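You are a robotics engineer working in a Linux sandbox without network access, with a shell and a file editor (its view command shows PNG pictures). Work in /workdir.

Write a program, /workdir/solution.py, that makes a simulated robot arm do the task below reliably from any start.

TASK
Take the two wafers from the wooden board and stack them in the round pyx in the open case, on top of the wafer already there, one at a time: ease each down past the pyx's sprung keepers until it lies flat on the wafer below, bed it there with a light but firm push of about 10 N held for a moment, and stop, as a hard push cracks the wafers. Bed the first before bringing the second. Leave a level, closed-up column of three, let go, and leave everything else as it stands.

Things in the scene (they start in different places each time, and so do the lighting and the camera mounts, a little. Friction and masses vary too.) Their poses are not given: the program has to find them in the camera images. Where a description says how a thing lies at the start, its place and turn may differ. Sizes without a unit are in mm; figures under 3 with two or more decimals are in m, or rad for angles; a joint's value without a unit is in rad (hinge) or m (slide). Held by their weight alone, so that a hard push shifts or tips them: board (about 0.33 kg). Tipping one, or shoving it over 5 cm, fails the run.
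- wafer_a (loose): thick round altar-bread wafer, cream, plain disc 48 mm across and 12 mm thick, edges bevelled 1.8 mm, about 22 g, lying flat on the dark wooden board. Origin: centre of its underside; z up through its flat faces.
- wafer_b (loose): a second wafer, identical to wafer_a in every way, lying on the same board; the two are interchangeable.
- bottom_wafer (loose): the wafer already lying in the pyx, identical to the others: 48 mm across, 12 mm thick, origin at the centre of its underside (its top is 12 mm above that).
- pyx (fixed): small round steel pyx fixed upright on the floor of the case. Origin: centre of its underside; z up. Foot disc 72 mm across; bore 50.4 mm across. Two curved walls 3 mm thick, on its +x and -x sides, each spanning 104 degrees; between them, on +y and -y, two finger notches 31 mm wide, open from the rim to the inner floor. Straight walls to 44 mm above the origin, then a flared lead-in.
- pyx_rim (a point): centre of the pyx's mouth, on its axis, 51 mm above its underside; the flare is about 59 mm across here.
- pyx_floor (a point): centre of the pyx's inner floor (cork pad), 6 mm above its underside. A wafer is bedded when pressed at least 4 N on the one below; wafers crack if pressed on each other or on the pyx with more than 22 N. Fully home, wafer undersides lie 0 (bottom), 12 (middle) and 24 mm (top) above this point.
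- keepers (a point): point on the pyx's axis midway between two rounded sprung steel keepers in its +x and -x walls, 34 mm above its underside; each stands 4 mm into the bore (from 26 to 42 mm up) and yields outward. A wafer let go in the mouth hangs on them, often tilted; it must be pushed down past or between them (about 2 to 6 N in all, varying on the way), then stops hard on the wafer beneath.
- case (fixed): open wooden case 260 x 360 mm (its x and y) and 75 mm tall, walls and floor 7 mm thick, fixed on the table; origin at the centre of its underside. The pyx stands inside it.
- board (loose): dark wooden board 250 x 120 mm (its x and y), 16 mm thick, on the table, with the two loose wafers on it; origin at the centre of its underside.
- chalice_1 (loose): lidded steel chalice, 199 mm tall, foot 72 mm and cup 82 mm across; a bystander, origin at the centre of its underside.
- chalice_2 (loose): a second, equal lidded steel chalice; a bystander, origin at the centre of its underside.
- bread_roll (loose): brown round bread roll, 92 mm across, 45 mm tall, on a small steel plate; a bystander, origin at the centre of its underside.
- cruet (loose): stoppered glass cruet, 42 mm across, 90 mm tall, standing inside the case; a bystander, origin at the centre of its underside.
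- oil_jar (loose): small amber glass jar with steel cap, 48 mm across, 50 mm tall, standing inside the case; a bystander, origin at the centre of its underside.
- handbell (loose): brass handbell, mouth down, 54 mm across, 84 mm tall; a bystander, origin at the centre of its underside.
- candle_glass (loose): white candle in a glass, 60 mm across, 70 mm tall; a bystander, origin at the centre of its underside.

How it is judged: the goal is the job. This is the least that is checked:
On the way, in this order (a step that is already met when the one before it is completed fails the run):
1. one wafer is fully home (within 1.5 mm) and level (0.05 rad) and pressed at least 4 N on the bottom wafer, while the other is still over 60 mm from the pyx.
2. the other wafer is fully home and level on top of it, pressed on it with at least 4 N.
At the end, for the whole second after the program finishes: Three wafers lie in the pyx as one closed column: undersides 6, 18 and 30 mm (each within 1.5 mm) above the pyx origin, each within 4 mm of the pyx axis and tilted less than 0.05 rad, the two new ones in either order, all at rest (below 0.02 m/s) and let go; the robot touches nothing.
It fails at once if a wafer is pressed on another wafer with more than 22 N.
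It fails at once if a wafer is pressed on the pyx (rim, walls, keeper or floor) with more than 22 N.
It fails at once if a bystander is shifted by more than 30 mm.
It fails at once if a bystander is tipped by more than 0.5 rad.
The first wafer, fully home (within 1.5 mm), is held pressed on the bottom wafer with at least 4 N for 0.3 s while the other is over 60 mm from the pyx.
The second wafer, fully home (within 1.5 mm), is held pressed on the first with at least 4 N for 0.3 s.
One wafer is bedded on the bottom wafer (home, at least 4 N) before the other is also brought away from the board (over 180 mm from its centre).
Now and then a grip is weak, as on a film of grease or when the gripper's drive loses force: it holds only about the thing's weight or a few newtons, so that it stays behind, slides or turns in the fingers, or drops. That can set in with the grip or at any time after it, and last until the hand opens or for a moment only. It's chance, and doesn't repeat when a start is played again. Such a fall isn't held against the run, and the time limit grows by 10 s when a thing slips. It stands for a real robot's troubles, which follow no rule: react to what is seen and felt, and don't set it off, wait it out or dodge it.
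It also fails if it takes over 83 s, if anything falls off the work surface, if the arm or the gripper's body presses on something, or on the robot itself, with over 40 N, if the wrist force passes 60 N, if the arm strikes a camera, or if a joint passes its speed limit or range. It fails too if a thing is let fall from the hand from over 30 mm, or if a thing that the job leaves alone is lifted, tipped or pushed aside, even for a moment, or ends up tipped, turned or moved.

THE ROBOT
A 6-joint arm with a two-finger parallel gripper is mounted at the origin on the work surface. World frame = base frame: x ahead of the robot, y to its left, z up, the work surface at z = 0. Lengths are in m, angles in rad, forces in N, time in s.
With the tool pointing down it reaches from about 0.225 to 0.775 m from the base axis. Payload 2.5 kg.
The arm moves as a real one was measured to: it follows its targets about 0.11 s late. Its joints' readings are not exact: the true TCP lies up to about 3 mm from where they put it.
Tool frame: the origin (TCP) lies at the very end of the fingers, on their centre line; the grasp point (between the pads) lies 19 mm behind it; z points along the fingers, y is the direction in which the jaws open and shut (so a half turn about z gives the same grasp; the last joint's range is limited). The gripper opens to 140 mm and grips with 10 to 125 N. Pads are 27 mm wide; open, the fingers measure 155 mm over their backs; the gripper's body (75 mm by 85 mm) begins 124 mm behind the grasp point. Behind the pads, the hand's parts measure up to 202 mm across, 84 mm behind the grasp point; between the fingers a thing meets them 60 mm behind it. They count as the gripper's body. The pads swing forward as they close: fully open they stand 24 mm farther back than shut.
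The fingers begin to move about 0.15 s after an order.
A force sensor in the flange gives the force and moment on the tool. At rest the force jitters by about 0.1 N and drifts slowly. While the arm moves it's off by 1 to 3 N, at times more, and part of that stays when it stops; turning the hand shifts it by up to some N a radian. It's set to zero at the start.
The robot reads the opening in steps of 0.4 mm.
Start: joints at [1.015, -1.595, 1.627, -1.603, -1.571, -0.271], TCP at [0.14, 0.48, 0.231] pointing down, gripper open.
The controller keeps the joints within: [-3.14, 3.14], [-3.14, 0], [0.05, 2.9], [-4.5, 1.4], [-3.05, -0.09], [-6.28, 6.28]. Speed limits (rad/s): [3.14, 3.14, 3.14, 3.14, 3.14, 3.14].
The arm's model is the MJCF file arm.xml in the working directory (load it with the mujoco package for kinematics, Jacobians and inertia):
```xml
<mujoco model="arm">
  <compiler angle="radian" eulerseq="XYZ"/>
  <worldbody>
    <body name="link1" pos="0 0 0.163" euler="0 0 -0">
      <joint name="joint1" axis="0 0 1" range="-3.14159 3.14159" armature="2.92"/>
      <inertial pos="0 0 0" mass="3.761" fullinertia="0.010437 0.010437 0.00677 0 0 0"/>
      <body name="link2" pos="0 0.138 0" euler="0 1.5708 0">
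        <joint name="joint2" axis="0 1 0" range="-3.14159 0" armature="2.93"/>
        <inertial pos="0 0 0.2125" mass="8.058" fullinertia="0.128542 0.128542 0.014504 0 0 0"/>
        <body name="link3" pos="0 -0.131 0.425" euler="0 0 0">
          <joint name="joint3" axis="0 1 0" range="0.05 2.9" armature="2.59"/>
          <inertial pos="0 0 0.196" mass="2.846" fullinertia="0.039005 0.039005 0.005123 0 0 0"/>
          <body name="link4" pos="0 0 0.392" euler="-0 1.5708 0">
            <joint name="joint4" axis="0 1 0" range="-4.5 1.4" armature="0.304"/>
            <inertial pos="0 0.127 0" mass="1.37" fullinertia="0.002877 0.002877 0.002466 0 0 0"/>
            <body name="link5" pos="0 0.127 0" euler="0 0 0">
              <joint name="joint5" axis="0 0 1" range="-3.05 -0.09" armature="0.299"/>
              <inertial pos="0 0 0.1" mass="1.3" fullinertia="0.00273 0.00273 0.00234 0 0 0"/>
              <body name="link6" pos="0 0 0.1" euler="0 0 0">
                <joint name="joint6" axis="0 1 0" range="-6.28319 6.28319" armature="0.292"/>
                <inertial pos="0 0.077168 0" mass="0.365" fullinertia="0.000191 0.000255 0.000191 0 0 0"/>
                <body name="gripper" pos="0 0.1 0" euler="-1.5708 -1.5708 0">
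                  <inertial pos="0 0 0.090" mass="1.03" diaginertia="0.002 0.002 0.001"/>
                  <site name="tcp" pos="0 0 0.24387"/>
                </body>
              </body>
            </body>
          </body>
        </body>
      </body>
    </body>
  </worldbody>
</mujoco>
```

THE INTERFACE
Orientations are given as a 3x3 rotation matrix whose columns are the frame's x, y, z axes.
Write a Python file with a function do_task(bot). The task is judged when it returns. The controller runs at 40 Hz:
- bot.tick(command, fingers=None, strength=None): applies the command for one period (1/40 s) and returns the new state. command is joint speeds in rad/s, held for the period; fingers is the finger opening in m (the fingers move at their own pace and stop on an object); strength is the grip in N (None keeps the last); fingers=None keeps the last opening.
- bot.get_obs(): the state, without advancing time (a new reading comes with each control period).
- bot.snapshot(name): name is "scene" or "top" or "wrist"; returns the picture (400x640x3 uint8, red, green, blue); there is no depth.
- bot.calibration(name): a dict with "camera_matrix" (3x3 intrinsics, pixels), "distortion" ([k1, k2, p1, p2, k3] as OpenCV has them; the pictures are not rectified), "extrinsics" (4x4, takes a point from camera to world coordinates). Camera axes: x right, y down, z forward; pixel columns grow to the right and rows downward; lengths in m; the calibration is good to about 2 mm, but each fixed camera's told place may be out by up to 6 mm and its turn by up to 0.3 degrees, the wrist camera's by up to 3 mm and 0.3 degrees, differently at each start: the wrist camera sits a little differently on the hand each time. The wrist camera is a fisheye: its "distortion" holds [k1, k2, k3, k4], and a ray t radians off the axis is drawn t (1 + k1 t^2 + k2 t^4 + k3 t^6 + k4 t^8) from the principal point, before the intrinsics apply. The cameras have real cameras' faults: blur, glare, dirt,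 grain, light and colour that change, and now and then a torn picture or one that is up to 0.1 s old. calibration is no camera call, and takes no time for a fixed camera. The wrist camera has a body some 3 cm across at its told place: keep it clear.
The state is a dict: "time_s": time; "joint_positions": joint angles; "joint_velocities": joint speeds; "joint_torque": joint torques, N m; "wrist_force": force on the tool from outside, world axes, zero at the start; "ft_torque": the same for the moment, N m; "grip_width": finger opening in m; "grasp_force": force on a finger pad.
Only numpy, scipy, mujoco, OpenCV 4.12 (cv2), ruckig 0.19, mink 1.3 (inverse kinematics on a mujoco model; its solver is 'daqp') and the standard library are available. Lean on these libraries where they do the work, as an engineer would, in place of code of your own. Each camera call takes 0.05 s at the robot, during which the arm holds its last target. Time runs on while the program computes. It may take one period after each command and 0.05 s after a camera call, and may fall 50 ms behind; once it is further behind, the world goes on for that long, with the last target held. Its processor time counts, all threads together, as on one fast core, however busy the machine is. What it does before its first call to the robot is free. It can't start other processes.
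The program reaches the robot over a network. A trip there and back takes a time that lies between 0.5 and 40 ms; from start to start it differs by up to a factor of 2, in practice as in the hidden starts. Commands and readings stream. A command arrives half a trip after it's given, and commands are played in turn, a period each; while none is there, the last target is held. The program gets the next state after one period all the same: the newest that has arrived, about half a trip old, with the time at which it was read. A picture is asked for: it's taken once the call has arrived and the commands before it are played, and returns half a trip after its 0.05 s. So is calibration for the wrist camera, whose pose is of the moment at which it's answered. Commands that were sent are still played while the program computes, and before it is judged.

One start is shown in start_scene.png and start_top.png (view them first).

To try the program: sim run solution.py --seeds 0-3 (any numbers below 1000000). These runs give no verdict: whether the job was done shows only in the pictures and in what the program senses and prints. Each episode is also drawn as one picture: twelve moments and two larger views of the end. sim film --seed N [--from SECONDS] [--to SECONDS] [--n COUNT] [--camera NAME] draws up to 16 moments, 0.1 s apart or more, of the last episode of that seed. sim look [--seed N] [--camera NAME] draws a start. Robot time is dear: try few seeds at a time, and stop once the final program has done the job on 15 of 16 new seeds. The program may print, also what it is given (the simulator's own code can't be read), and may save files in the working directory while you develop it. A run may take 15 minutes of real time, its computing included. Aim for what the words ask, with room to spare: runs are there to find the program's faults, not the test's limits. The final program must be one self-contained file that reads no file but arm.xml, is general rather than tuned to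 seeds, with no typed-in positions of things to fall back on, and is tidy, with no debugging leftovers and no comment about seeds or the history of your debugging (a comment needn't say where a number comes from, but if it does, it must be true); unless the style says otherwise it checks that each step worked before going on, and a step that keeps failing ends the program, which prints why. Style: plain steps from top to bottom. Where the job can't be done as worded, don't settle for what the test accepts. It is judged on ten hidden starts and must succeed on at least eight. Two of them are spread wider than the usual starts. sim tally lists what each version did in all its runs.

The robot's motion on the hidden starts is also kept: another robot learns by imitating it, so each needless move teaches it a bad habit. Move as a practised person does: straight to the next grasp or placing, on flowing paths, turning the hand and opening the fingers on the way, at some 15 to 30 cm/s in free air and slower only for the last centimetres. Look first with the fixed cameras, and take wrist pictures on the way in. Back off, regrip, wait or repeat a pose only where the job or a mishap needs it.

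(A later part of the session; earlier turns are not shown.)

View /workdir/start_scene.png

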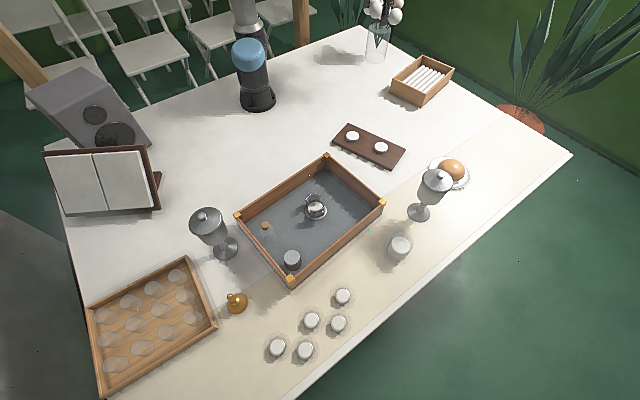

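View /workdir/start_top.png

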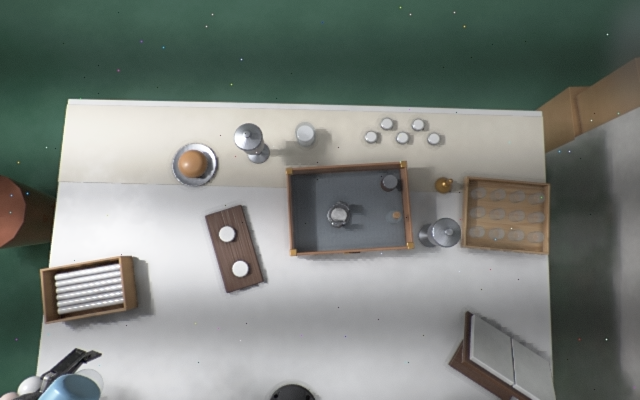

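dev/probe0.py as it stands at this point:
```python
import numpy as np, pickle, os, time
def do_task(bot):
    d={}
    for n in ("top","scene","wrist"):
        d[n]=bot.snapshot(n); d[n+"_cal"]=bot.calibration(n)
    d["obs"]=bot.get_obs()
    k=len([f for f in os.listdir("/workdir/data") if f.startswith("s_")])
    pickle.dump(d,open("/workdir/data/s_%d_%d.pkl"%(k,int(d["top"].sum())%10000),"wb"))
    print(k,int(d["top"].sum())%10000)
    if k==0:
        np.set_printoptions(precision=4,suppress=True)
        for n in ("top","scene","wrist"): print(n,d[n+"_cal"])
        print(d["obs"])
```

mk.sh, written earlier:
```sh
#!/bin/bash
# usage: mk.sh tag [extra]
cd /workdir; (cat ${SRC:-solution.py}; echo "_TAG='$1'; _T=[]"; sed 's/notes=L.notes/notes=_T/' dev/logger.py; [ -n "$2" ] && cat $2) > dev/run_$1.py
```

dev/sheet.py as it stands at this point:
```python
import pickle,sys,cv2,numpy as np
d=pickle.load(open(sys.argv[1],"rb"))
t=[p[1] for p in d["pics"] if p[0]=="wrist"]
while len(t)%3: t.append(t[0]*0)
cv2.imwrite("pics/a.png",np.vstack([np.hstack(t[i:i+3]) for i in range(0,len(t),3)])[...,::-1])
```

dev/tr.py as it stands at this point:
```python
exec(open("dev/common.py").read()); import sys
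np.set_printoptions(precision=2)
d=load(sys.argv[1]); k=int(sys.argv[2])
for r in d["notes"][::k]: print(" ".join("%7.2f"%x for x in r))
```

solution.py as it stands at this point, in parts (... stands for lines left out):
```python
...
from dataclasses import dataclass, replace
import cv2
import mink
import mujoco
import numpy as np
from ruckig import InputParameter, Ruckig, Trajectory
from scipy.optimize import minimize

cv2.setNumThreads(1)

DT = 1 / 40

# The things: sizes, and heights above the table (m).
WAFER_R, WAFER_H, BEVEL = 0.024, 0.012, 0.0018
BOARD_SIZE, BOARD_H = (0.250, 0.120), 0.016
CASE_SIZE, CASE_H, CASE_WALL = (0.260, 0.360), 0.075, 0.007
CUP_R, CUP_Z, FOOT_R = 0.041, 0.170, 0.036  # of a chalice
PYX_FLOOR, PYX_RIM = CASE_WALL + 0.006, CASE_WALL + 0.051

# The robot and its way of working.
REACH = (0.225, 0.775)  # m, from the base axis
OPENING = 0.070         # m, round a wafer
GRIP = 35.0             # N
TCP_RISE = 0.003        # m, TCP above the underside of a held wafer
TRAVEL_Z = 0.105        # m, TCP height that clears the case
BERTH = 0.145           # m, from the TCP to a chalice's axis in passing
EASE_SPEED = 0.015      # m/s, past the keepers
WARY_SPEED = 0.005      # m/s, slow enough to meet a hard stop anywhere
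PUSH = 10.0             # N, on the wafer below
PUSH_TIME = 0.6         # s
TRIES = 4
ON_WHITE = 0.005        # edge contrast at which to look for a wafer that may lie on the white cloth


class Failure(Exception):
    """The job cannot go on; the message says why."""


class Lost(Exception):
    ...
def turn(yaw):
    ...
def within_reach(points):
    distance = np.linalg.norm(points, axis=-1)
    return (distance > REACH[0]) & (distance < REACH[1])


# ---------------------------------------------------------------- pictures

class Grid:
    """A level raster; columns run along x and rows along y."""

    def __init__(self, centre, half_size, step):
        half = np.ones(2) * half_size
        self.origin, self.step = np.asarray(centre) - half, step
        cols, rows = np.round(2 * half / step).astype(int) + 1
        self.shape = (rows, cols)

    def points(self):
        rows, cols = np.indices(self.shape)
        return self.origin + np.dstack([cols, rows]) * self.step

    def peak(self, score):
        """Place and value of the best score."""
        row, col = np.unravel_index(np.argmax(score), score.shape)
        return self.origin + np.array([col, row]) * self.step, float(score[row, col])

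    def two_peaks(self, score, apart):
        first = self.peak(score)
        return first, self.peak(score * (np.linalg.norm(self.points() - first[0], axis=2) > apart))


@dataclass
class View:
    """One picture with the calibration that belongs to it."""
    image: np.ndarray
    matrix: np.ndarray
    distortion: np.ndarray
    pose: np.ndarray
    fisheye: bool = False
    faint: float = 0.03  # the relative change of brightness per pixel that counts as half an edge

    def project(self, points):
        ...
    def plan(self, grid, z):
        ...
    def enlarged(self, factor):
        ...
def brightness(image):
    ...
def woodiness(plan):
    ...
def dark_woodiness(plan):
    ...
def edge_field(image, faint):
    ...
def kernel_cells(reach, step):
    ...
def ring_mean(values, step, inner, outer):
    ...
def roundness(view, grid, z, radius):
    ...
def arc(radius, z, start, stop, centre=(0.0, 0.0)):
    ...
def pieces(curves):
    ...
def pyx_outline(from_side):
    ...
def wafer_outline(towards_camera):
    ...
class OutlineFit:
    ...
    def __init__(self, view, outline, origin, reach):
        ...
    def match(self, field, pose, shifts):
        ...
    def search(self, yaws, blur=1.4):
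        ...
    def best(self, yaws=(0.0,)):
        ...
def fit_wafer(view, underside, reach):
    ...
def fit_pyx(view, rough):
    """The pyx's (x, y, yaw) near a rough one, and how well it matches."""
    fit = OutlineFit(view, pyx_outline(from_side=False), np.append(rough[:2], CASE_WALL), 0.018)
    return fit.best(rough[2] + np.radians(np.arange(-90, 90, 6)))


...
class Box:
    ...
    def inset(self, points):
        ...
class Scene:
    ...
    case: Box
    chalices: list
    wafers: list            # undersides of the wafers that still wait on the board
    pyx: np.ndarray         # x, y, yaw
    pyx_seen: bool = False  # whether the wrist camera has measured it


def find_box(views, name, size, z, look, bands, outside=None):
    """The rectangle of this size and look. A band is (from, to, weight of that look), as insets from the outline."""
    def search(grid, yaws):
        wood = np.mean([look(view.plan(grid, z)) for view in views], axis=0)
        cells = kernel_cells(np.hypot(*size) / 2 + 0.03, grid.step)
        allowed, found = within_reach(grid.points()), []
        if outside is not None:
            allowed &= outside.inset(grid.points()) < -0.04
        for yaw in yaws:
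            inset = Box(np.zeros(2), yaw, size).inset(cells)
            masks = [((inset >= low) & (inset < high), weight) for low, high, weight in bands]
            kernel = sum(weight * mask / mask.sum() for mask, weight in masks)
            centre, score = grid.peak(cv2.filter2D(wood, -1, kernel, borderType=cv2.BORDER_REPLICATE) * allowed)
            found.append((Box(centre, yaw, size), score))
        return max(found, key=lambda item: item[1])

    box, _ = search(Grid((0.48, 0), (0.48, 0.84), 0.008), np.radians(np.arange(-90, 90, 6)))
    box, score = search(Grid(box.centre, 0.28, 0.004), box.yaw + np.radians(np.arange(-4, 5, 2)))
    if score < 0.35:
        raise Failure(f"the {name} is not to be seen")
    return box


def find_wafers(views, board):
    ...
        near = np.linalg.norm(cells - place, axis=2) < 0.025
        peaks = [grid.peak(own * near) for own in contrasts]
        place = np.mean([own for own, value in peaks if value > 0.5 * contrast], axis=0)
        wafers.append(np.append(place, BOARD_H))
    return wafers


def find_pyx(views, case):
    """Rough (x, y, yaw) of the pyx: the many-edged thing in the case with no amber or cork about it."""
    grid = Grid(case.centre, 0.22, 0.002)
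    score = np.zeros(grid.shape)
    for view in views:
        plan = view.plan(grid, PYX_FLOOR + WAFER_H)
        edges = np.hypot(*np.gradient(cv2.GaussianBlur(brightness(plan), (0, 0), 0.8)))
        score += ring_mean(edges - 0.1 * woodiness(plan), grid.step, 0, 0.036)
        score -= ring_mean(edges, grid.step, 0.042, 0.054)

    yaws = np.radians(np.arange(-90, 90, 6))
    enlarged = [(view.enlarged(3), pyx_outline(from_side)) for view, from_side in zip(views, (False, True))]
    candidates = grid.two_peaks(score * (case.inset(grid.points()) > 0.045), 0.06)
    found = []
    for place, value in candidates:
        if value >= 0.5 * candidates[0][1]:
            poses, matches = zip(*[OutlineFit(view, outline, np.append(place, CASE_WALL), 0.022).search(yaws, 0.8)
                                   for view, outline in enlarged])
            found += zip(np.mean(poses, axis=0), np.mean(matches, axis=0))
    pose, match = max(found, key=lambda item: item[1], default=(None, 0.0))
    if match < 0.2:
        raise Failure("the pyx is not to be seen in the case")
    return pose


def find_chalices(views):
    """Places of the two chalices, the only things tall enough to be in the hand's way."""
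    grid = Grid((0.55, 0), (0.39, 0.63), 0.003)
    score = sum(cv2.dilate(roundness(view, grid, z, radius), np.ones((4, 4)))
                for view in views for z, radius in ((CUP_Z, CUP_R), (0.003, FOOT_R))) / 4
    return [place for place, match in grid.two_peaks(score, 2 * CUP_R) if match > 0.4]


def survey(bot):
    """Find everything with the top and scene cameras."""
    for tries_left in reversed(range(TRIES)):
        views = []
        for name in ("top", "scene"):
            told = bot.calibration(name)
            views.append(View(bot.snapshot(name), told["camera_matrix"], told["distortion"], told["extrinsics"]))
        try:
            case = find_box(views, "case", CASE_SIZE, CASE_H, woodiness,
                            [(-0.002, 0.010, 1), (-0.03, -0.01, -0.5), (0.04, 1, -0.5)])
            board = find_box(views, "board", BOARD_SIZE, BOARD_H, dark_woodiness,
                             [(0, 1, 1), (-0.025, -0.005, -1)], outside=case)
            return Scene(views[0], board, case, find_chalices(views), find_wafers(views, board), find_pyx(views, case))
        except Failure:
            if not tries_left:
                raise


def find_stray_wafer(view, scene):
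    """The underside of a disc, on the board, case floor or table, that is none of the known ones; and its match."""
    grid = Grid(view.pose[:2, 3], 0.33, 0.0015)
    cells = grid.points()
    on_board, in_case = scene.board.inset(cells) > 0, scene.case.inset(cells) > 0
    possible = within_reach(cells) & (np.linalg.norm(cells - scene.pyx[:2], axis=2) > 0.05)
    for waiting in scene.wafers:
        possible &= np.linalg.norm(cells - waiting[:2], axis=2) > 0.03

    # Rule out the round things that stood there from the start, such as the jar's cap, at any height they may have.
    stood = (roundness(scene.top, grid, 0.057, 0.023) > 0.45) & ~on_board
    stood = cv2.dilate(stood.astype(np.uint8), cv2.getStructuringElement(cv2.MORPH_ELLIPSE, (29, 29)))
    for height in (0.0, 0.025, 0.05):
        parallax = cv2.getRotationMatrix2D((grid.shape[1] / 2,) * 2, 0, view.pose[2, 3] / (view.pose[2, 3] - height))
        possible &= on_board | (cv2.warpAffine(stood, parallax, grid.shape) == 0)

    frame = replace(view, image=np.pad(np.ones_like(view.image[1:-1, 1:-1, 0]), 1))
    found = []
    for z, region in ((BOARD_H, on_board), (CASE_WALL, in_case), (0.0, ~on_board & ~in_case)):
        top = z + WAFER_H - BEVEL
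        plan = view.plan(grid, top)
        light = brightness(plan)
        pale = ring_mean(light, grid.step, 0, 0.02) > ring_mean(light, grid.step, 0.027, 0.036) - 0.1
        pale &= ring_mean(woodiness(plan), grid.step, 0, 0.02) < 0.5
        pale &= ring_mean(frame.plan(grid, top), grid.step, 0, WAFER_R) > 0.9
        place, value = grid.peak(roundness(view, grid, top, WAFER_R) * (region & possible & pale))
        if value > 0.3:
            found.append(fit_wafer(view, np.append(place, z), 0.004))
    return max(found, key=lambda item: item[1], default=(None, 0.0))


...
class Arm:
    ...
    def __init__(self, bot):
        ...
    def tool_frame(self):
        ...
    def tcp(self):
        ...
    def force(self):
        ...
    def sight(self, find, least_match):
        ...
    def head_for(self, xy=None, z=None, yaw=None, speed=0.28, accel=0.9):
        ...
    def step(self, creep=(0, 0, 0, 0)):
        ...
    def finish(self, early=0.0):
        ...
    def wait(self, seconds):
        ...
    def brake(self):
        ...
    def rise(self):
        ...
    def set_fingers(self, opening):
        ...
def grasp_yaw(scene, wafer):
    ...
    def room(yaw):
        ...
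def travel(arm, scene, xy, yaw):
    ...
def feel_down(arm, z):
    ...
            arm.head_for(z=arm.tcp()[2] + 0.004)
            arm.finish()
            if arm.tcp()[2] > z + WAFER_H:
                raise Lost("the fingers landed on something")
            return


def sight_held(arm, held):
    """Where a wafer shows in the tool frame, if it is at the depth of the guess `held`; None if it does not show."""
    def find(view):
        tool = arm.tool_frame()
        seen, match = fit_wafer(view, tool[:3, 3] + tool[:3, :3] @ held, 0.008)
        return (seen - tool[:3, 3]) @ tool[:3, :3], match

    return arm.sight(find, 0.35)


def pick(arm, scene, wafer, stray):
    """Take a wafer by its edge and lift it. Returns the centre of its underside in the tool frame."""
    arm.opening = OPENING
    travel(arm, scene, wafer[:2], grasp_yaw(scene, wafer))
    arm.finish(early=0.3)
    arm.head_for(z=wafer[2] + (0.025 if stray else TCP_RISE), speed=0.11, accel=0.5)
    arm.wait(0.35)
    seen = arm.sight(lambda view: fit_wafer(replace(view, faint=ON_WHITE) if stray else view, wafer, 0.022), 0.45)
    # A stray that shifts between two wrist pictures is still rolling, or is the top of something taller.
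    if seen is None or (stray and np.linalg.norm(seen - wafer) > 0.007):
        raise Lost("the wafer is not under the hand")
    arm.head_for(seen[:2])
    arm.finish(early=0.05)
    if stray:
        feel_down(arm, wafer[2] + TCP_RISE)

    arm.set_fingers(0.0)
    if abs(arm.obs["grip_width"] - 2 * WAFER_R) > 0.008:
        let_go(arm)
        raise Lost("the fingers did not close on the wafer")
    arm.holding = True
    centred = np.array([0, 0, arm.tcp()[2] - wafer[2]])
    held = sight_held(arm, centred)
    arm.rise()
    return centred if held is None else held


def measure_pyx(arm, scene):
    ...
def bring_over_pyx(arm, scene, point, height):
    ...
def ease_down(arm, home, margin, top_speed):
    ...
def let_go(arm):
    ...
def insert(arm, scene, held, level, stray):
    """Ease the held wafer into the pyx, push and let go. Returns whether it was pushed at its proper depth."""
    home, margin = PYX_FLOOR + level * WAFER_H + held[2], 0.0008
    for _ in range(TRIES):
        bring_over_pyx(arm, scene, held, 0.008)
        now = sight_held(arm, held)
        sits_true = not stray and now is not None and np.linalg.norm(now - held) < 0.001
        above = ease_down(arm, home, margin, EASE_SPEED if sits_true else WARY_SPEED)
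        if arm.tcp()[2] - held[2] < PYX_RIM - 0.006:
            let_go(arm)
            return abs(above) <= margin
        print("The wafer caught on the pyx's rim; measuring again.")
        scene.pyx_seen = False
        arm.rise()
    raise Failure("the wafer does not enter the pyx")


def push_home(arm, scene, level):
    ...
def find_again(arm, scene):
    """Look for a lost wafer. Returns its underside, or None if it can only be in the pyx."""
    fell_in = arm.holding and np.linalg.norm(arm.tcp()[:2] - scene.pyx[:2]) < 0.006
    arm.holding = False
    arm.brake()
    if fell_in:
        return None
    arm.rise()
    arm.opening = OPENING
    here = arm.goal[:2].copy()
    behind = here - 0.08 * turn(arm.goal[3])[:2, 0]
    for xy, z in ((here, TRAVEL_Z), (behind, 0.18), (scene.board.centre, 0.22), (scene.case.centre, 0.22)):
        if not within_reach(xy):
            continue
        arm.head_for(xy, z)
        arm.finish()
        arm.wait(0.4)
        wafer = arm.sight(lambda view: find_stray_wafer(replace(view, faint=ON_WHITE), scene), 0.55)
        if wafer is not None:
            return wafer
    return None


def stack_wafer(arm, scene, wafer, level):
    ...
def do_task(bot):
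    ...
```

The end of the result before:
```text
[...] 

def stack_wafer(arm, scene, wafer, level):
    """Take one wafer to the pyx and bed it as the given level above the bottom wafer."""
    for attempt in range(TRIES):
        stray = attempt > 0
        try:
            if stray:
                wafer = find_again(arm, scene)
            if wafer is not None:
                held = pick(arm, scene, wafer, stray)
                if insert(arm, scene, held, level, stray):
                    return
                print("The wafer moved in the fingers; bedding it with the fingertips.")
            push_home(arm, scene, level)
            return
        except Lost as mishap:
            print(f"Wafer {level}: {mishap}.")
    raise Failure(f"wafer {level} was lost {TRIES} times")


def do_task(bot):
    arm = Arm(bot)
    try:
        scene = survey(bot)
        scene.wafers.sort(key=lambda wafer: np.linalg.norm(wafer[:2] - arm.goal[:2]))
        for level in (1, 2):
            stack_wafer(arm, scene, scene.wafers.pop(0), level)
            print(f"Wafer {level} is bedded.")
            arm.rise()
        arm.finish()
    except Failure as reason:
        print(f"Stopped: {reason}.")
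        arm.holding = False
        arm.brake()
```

```bash
cd /workdir; sed -i 's/np.linalg.norm(now - held) < 0.001$/np.linalg.norm(now - held) < 0.0014/' dev/sol_dev.py; grep -v "#DEV" dev/sol_dev.py > solution.py; grep -n "0.0014" solution.py; dev/mk.sh k dev/inject.py; sim run dev/run_k.py --seeds 0 | grep -v "grip 0"; sim run solution.py --seeds 2000-2007
```

```text
678:        sits_true = not stray and now is not None and np.linalg.norm(now - held) < 0.0014
seed 0: ran (34.94 s, 0.88 s of it while the program computed)
  peaks (forces smoothed over 0.04 s; joint_speed as a share of its limit): {'wrist_N': 11.66, 'joint_speed': 0.41}
  printed:
      2.5 sight 0.71/0.45 [0.3997 0.1954 0.016 ]
      3.6 sight 0.56/0.35 [-0.0018  0.0025  0.0033]
      5.9 sight 0.58/0.30 [ 0.6444 -0.1491  0.0415]
      pyx change [-0.3025 -4.4301  2.38  ]
      7.0 sight 0.42/0.35 [-0.0019  0.0018  0.0033]
    Held a push of 9.2 N, -0.1 mm from the expected height.
      11.9 end -0.1 True
    Wafer 1 is bedded.
      14.2 sight 0.76/0.45 [0.5357 0.1624 0.016 ]
      15.3 sight 0.55/0.35 [-0.001   0.0025  0.0033]
    INJECT d 0.005 16.0 [0.5377 0.1578 0.0899]
    Wafer 2: the wafer slipped out of the fingers.
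      17.0 sight 0.64/0.55 [0.5473 0.0522 0.    ]
      18.3 sight 0.58/0.45 [0.5479 0.06   0.    ]
    Wafer 2: the wafer is not under the hand.
      19.5 sight 0.59/0.55 [0.5474 0.0594 0.    ]
      20.3 sight 0.54/0.45 [0.5483 0.0606 0.    ]
      23.2 sight 0.27/0.35 [-0.0019  0.0022  0.0032]
      23.3 sight 0.27/0.35 [-0.0019  0.0024  0.0032]
      23.3 sight 0.27/0.35 [-0.0019  0.0021  0.0032]
      25.4 sight 0.41/0.35 [-0.0022  0.0019  0.0032]
    Held a push of 9.4 N, -0.1 mm from the expected height.
      32.7 end -0.07 False
    Wafer 2 is bedded.
    log k_8755
seed 0 drawn, picture: /workdir/pics/film_70_0.png
1 run
seed 2000: stopped at 13.28 s: the force at the wrist passed 60 N (13.28 s, 2.31 s of it while the program computed)
  peaks (forces smoothed over 0.04 s; joint_speed as a share of its limit): {'wrist_N': 61.08, 'joint_speed': 0.4}
  printed:
    Wafer 1: the wafer is not under the hand.
seed 2001: ran (35.73 s, 0.45 s of it while the program computed)
  peaks (forces smoothed over 0.04 s; joint_speed as a share of its limit): {'wrist_N': 11.92, 'joint_speed': 0.22}
  printed:
    Held a push of 9.0 N, +3.3 mm from the expected height.
    The wafer moved in the fingers; bedding it with the fingertips.
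    Held a push of 9.4 N, +0.7 mm from the expected height.
    Wafer 1 is bedded.
    Held a push of 9.6 N, -0.1 mm from the expected height.
    Wafer 2 is bedded.
seed 2002: ran (24.78 s, 0.42 s of it while the program computed)
  peaks (forces smoothed over 0.04 s; joint_speed as a share of its limit): {'wrist_N': 11.17, 'joint_speed': 0.31}
  printed:
    Held a push of 9.3 N, -0.1 mm from the expected height.
    Wafer 1 is bedded.
    Held a push of 9.1 N, -0.1 mm from the expected height.
    Wafer 2 is bedded.
seed 2003: ran (25.25 s, 0.62 s of it while the program computed)
  peaks (forces smoothed over 0.04 s; joint_speed as a share of its limit): {'wrist_N': 11.23, 'joint_speed': 0.2}
  printed:
    Held a push of 9.6 N, -0.1 mm from the expected height.
    Wafer 1 is bedded.
    Held a push of 9.2 N, -0.1 mm from the expected height.
    Wafer 2 is bedded.
seed 2004: ran (24.14 s, 0.56 s of it while the program computed)
  peaks (forces smoothed over 0.04 s; joint_speed as a share of its limit): {'wrist_N': 11.45, 'joint_speed': 0.19}
  printed:
    Held a push of 9.5 N, -0.1 mm from the expected height.
    Wafer 1 is bedded.
    Held a push of 10.1 N, -0.1 mm from the expected height.
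    Wafer 2 is bedded.
seed 2005: ran (25.31 s, 0.42 s of it while the program computed)
  peaks (forces smoothed over 0.04 s; joint_speed as a share of its limit): {'wrist_N': 10.32, 'joint_speed': 0.18}
  printed:
    Held a push of 9.5 N, -0.1 mm from the expected height.
    Wafer 1 is bedded.
    Held a push of 9.2 N, -0.1 mm from the expected height.
    Wafer 2 is bedded.
seed 2006: ran (25.47 s, 0.43 s of it while the program computed)
  peaks (forces smoothed over 0.04 s; joint_speed as a share of its limit): {'wrist_N': 11.54, 'joint_speed': 0.18}
  printed:
    Held a push of 9.3 N, -0.0 mm from the expected height.
    Wafer 1 is bedded.
    Held a push of 9.1 N, -0.1 mm from the expected height.
    Wafer 2 is bedded.
seed 2007: ran (23.99 s, 0.43 s of it while the program computed)
  peaks (forces smoothed over 0.04 s; joint_speed as a share of its limit): {'wrist_N': 11.2, 'joint_speed': 0.19}
  printed:
    Held a push of 9.9 N, -0.0 mm from the expected height.
    Wafer 1 is bedded.
    Held a push of 9.3 N, -0.1 mm from the expected height.
    Wafer 2 is bedded.
seed 2000 drawn, picture: /workdir/pics/film_78_2000.png
seed 2001 drawn, picture: /workdir/pics/film_78_2001.png
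seed 2002 drawn, picture: /workdir/pics/film_78_2002.png
seed 2003 drawn, picture: /workdir/pics/film_78_2003.png
seed 2004 drawn, picture: /workdir/pics/film_78_2004.png
seed 2005 drawn, picture: /workdir/pics/film_78_2005.png
seed 2006 drawn, picture: /workdir/pics/film_78_2006.png
seed 2007 drawn, picture: /workdir/pics/film_78_2007.png
8 run
```

View /workdir/pics/film_78_2000.png

```bash
cd /workdir; sim run dev/probe0.py --seeds 2000 | tail -3; python - <<'E'
exec(open("dev/t8.py").read().split("for f in")[0])
f=glob.glob("data/s_42_*")[0]; d=load(f); LOG=[]; s=survey(B(d)); print(s.board,s.case,s.wafers,s.pyx,s.chalices)
V=[View(d[n],d[n+"_cal"]["camera_matrix"],d[n+"_cal"]["distortion"],d[n+"_cal"]["extrinsics"]) for n in("top","scene")]
g=Grid((0.48, 0), (0.48, 0.84), 0.003); P=[v.plan(g,0.016) for v in V]
cv2.imwrite("pics/a.png",np.vstack([np.hstack([p.transpose(1,0,2)[::-1,::-1] for p in Q]) for Q in (P,[np.dstack([dark_woodiness(p)*255]*3) for p in P])])[...,::-1].astype("u1"))
E
```

View /workdir/pics/a.png

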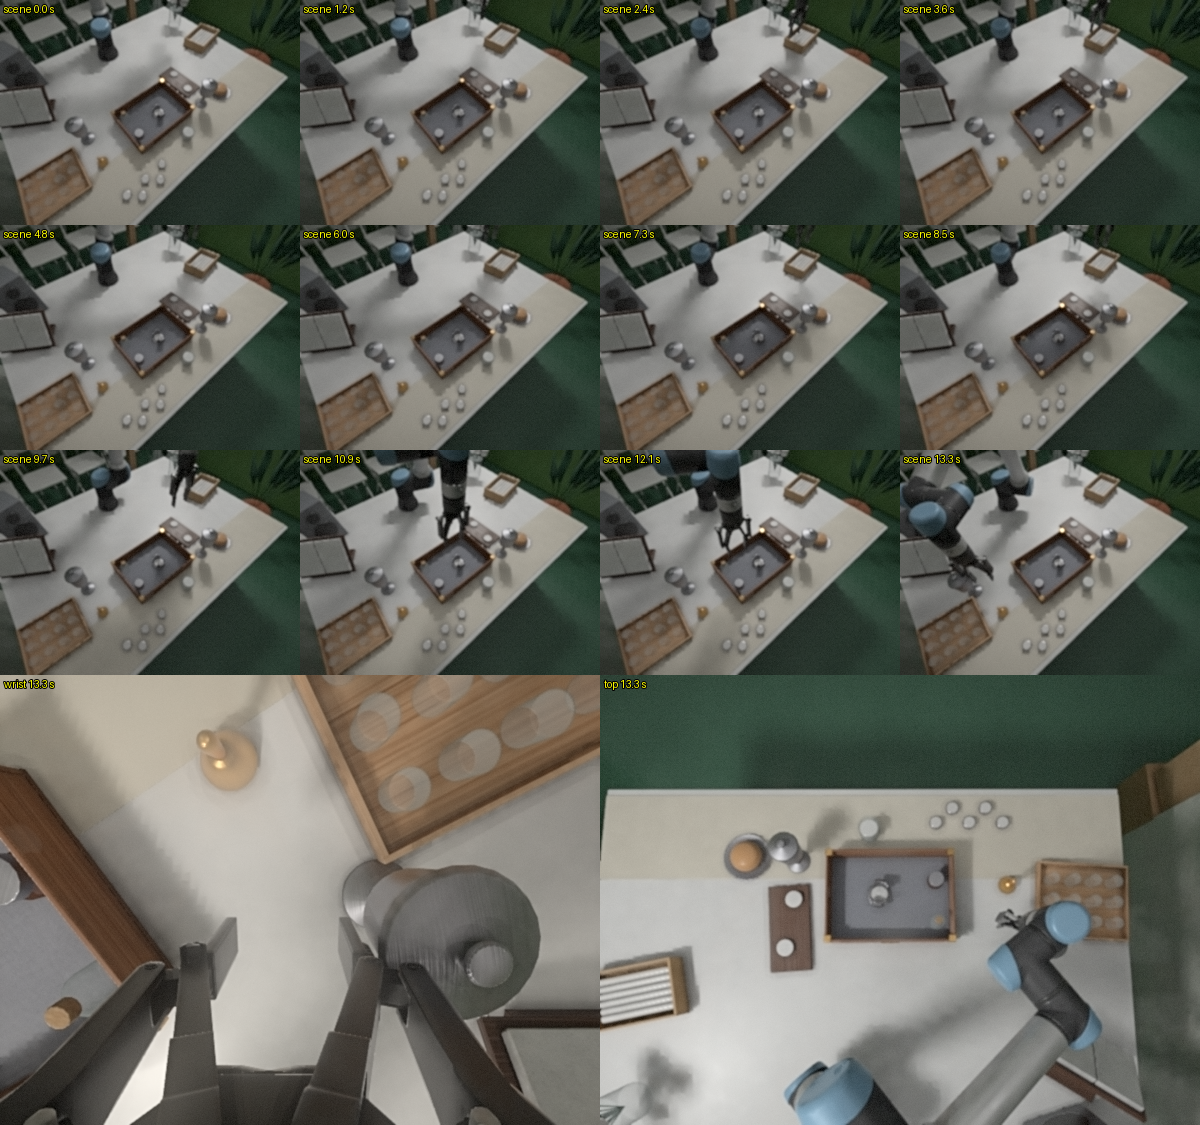

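```text
  printed:
    42 4283
1 run
Box(centre=array([0.368, 0.52 ]), yaw=np.float64(0.0349065850398866), size=(0.25, 0.12)) Box(centre=array([ 0.616, -0.084]), yaw=np.float64(0.0), size=(0.26, 0.36)) [array([0.313, 0.555, 0.016]), array([0.397, 0.571, 0.016])] [ 0.625 -0.051 -0.105] [array([ 0.499, -0.426]), array([0.727, 0.192])]
```

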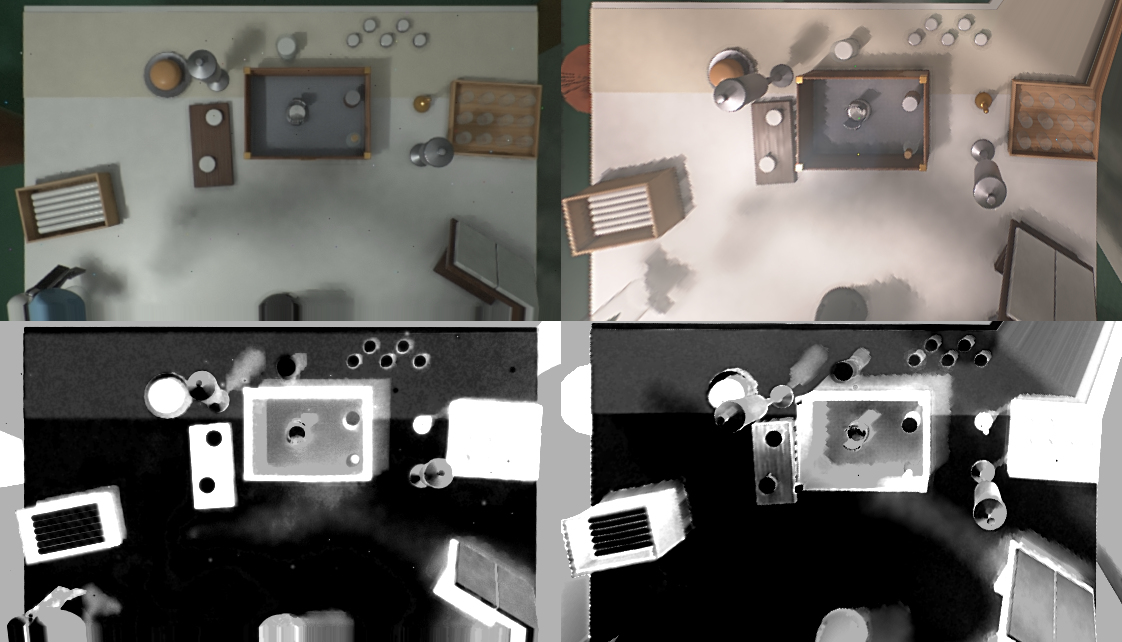

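```bash
cd /workdir; sim run dev/probe0.py --seeds 130-159 >/dev/null; python - <<'E'
s=open("dev/sol_dev.py").read()
def rep(a,b,n=1):
    global s
    assert s.count(a)==n,(a,s.count(a))
    s=s.replace(a,b)
a=s.index("def find_box("); b=s.index("def find_pyx(")
s=s[:a]+'''def fit_box(views, grid, yaws, size, z, look, bands, allowed=True):
    """The rectangle with this look, and its score. A band is (from, to, weight), as insets from the outline."""
    seen = np.mean([look(view.plan(grid, z)) for view in views], axis=0)
    cells = kernel_cells(np.hypot(*size) / 2 + 0.03, grid.step)
    found = []
    for yaw in yaws:
        inset = Box(np.zeros(2), yaw, size).inset(cells)
        masks = [((inset >= low) & (inset < high), weight) for low, high, weight in bands]
        kernel = sum(weight * mask / mask.sum() for mask, weight in masks)
        centre, score = grid.peak(cv2.filter2D(seen, -1, kernel, borderType=cv2.BORDER_REPLICATE) * allowed)
        found.append((Box(centre, yaw, size), score))
    return max(found, key=lambda item: item[1])


def find_case(views):
    """The wooden frame with no wood inside it or round it."""
    shape = CASE_SIZE, CASE_H, woodiness, [(-0.002, 0.010, 1), (-0.03, -0.01, -0.5), (0.04, 1, -0.5)]
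    grid = Grid(*WORKSPACE, 0.008)
    case, _ = fit_box(views, grid, ALL_TURNS, *shape, allowed=within_reach(grid.points()))
    case, score = fit_box(views, Grid(case.centre, 0.28, 0.004), case.yaw + np.radians([-4, -2, 0, 2, 4]), *shape)
    if score < 0.35:
        raise Failure("the case is not to be seen")
    return case


def find_wafers(views, case):
    """Undersides of the two wafers outside the case: round, pale, and with dark wood about them."""
    grid = Grid(*WORKSPACE, 0.003)
    cells, top = grid.points(), BOARD_H + WAFER_H - BEVEL
    scores = []
    for view in views:
        plan = view.plan(grid, top)
        dark = dark_woodiness(plan)
        on_dark = ring_mean(dark, grid.step, 0.027, 0.036) - ring_mean(dark, grid.step, 0, 0.020)
        scores.append(np.clip(roundness(view, grid, top, WAFER_R), 0, 1) * np.sqrt(np.clip(on_dark, 0, 1)))
    # The cameras' calibrations disagree a little: pair their peaks loosely, then average them.
    both = np.mean([cv2.dilate(score, np.ones((7, 7))) for score in scores], axis=0)
    wafers = []
    for place, value in grid.two_peaks(both * (within_reach(cells) & (case.inset(cells) < 0)), 0.045):
        LOG.append(value)  #DEV
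        if value < 0.25:
            raise Failure("two wafers are not to be seen on the board")
        near = np.linalg.norm(cells - place, axis=2) < 0.025
        peaks = [grid.peak(score * near) for score in scores]
        wafers.append(np.append(np.mean([own for own, score in peaks if score > 0.5 * value], axis=0), BOARD_H))
    LOG.append((both * (within_reach(cells) & (case.inset(cells) < 0)) * np.all([np.linalg.norm(cells - w[:2], axis=2) > .045 for w in wafers], axis=0)).max())  #DEV
    return wafers


def find_board(views, wafers):
    """The dark board under both wafers."""
    middle = np.mean(wafers, axis=0)[:2]
    grid = Grid(middle, 0.24, 0.006)
    board, _ = fit_box(views, grid, ALL_TURNS, BOARD_SIZE, BOARD_H, dark_woodiness, [(0, 1, 1), (-0.025, -0.005, -1)],
                       allowed=np.linalg.norm(grid.points() - middle, axis=2) < 0.08)
    if board.inset(np.array(wafers)[:, :2]).min() < 0:
        raise Failure("the discs that look like wafers do not lie on the board")
    return board


'''+s[b:]
a=s.index('            case = find_box(views, "case"'); b=s.index("        except Failure:\n            if not tries_left")
s=s[:a]+'''            case = find_case(views)
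            wafers = find_wafers(views, case)
            return Scene(views[0], find_board(views, wafers), case, find_chalices(views), wafers, find_pyx(views, case))
'''+s[b:]
rep("OPENING = 0.070 ","WORKSPACE = (0.48, 0.0), (0.42, 0.72)  # centre and half size of the part of the table that is searched\nALL_TURNS = np.radians(np.arange(-90, 90, 6))\nOPENING = 0.070 ")
rep("fit.best(rough[2] + np.radians(np.arange(-90, 90, 6)))","fit.best(rough[2] + ALL_TURNS)")
rep("    yaws = np.radians(np.arange(-90, 90, 6))\n    enlarged","    enlarged")
rep('''            poses, matches = zip(*[OutlineFit(view, outline, np.append(place, CASE_WALL), 0.022).search(yaws, 0.8)
                                   for view, outline in enlarged])
''','''            fits = [OutlineFit(view, outline, np.append(place, CASE_WALL), 0.022) for view, outline in enlarged]
            poses, matches = zip(*[fit.search(ALL_TURNS, blur=0.8) for fit in fits])
''')
rep("Grid((0.55, 0), (0.39, 0.63), 0.003)","Grid(*WORKSPACE, 0.003)")
rep('''    for waiting in scene.wafers:
''','''    carry = np.linspace(scene.board.centre, scene.pyx[:2], 4)
    possible &= np.any([np.linalg.norm(cells - point, axis=2) < 0.25 for point in carry], axis=0)
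    for waiting in scene.wafers:
''')
rep('"""The underside of a disc, on the board, case floor or table, that is none of the known ones; and its match."""','"""The underside of a disc near the carrying path that is none of the known ones, and how well it matches."""')
rep("seen - wafer) > 0.007","seen - wafer) > 0.009")
rep("def sight_held(arm, held):","def sight_held(arm, held, faint=FAINT):")
rep("fit_wafer(view, tool[:3, 3] + tool","fit_wafer(replace(view, faint=faint), tool[:3, 3] + tool")
rep("    faint: float = 0.03  # the relative change of brightness per pixel that counts as half an edge\n","    faint: float = FAINT\n")
rep("ON_WHITE = 0.005        # edge contrast at which to look for a wafer that may lie on the white cloth\n","\n# The relative change of brightness per pixel that counts as half an edge: as a rule, and on the white cloth.\nFAINT, ON_WHITE = 0.03, 0.005\n")
rep('''    arm.opening = OPENING
    travel(arm, scene, wafer[:2], grasp''','''    faint = ON_WHITE if stray else FAINT
    arm.opening = OPENING
    travel(arm, scene, wafer[:2], grasp''')
rep("replace(view, faint=ON_WHITE) if stray else view, wafer","replace(view, faint=faint), wafer")
rep("sight_held(arm, centred)","sight_held(arm, centred, faint)")
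rep("DT = 1 / 40\n","DT = 1 / 40\nLOG = []  #DEV\n")
open("dev/sol_dev.py","w").write(s)
E
cat > dev/t13.py <<'E'
exec(open("dev/sol_dev.py").read()); exec(open("dev/common.py").read()); import time,sys
np.set_printoptions(precision=2)
class B:
    def __init__(s,d): s.d=d
    def snapshot(s,n): return s.d[n]
    def calibration(s,n): return s.d[n+"_cal"]
t=[]
for f in sorted(glob.glob("data/s_*"),key=lambda f:int(f.split("_")[1])):
    LOG.clear(); d=load(f); t0=time.process_time()
    try: s=survey(B(d))
    except Failure as e: print(f,e,LOG[:3]); continue
    print(f[5:-4],np.array(LOG),"in %.0f"%(1e3*s.board.inset(np.array(s.wafers)[:,:2]).min()),len(s.chalices),"%.2fs"%(time.process_time()-t0),end="\n" if len(t)%2 else "  |  ")
    im=d["top"].copy(); px=lambda q:tuple(s.top.project(np.array(q,float)).round().astype(int).tolist())
    for w in s.wafers: cv2.circle(im,px(w),3,(255,0,0),-1)
    for c in s.chalices: cv2.circle(im,px((*c,.17)),3,(0,0,255),-1)
    for b,z in ((s.board,.016),(s.case,.075)):
        cv2.polylines(im,[np.array([px((*(b.centre+turn(b.yaw)[:2,:2]@(np.array(b.size)*k/2)),z)) for k in ((1,1),(1,-1),(-1,-1),(-1,1))])],True,(255,255,0))
    a=turn(s.pyx[2])[:,0]*.04; p=np.append(s.pyx[:2],.04); cv2.line(im,px(p-a),px(p+a),(0,255,0),2)
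    t.append(cv2.resize(im[110:340,130:470],None,fx=.65,fy=.65,interpolation=cv2.INTER_AREA))
while len(t)%8: t.append(t[0]*0)
cv2.imwrite("pics/a.png",np.vstack([np.hstack(t[i:i+8]) for i in range(0,len(t),8)])[...,::-1])
E
python dev/t13.py
```

View /workdir/pics/a.png

```text
s_0_5963 [0.98 0.97 0.19] in 42 2 0.38s  |  s_1_9377 [0.95 0.91 0.2 ] in 34 2 0.44s
s_2_8183 [0.97 0.96 0.18] in 34 2 0.33s  |  s_3_8755 [0.97 0.94 0.37] in 48 2 0.34s
s_4_5041 [0.96 0.68 0.28] in 21 2 0.33s  |  s_5_4335 [0.88 0.86 0.17] in 41 2 0.44s
s_6_7766 [0.98 0.97 0.42] in 44 2 0.33s  |  s_7_7862 [0.92 0.88 0.13] in 36 2 0.33s
s_8_7780 [0.97 0.96 0.43] in 52 2 0.33s  |  s_9_7012 [0.97 0.97 0.36] in 55 2 0.33s
s_10_3725 [0.96 0.96 0.19] in 54 2 0.32s  |  s_11_3385 [0.89 0.89 0.5 ] in 39 2 0.33s
s_12_2263 [0.97 0.97 0.51] in 45 2 0.34s  |  s_13_2820 [0.95 0.92 0.39] in 36 2 0.34s
s_14_5353 [0.87 0.78 0.17] in 33 2 0.34s  |  s_15_4735 [0.97 0.96 0.35] in 42 2 0.34s
s_16_1408 [0.96 0.91 0.17] in 39 2 0.33s  |  s_17_4890 [0.93 0.77 0.2 ] in 29 2 0.45s
s_18_7445 [0.98 0.93 0.23] in 37 2 0.33s  |  s_19_7980 [0.97 0.96 0.19] in 47 2 0.34s
s_20_3885 [0.97 0.97 0.55] in 50 2 0.34s  |  s_21_517 [0.98 0.97 0.28] in 54 2 0.71s
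s_22_2979 [0.95 0.89 0.18] in 37 2 0.65s  |  s_23_6616 [0.96 0.94 0.3 ] in 36 2 0.34s
s_24_3976 [0.97 0.95 0.18] in 29 2 0.34s  |  s_25_2328 [0.91 0.91 0.41] in 42 2 0.35s
s_26_7592 [0.97 0.97 0.17] in 45 2 0.35s  |  s_27_5265 [0.96 0.95 0.41] in 52 2 0.34s
s_28_1930 [0.91 0.91 0.42] in 42 2 0.34s  |  s_29_2893 [0.93 0.92 0.2 ] in 48 2 0.34s
s_30_3105 [0.96 0.96 0.21] in 43 2 0.34s  |  s_31_322 [0.96 0.95 0.19] in 45 2 0.35s
s_32_80 [0.98 0.97 0.2 ] in 55 2 0.33s  |  s_33_529 [0.93 0.74 0.38] in 36 2 0.33s
s_34_1448 [0.96 0.96 0.41] in 43 2 0.33s  |  s_35_1874 [0.91 0.78 0.25] in 37 2 0.33s
s_36_1588 [0.93 0.8  0.19] in 38 2 0.46s  |  s_37_294 [0.94 0.93 0.2 ] in 47 2 0.35s
s_38_2452 [0.97 0.96 0.22] in 51 2 0.35s  |  s_39_1405 [0.96 0.8  0.21] in 33 2 0.34s
s_40_2877 [0.92 0.89 0.18] in 40 2 0.35s  |  s_41_4658 [0.67 0.66 0.26] in 46 2 0.35s
s_42_4283 [0.91 0.76 0.2 ] in 38 2 0.36s  |  s_43_6185 [0.96 0.96 0.3 ] in 43 2 0.35s
s_44_9449 [0.97 0.97 0.16] in 52 2 0.34s  |  s_45_143 [0.96 0.86 0.17] in 33 2 0.35s
s_46_7345 [0.97 0.93 0.24] in 50 2 0.35s  |  s_47_8717 [0.96 0.96 0.58] in 52 2 0.35s
s_48_2742 [0.96 0.96 0.2 ] in 45 2 0.35s  |  s_49_5519 [0.97 0.96 0.43] in 55 2 0.35s
s_50_7902 [0.96 0.95 0.27] in 39 2 0.34s  |  s_51_5075 [0.97 0.95 0.3 ] in 38 2 0.34s
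s_52_5203 [0.97 0.97 0.19] in 42 2 0.34s  |  s_53_9794 [0.97 0.97 0.17] in 40 2 0.37s
s_54_254 [0.96 0.89 0.38] in 43 2 0.36s  |  s_55_9131 [0.91 0.8  0.43] in 51 2 0.36s
s_56_2830 [0.97 0.95 0.21] in 40 2 0.35s  |  s_57_7292 [0.86 0.76 0.19] in 34 2 0.33s
s_58_3458 [0.97 0.97 0.19] in 49 2 0.48s  |  s_59_494 [0.97 0.96 0.18] in 46 2 0.32s
s_60_5033 [0.95 0.94 0.14] in 31 2 0.33s  |  s_61_5349 [0.96 0.96 0.18] in 56 2 0.33s
s_62_7530 [0.97 0.94 0.47] in 45 2 0.33s  |  s_63_1488 [0.96 0.93 0.39] in 54 2 0.33s
s_64_4817 [0.95 0.86 0.23] in 44 2 0.45s  |  s_65_8894 [0.89 0.76 0.27] in 45 2 0.45s
s_66_2831 [0.88 0.74 0.22] in 36 2 0.44s  |  s_67_9443 [0.96 0.87 0.22] in 40 2 0.33s
s_68_7434 [0.89 0.77 0.34] in 41 2 0.33s  |  s_69_610 [0.97 0.96 0.16] in 53 2 0.47s
s_70_2469 [0.96 0.93 0.28] in 46 2 0.31s  |  s_71_1949 [0.9  0.89 0.18] in 40 2 0.33s
s_72_9716 [0.82 0.62 0.16] in 40 2 0.33s  |
```

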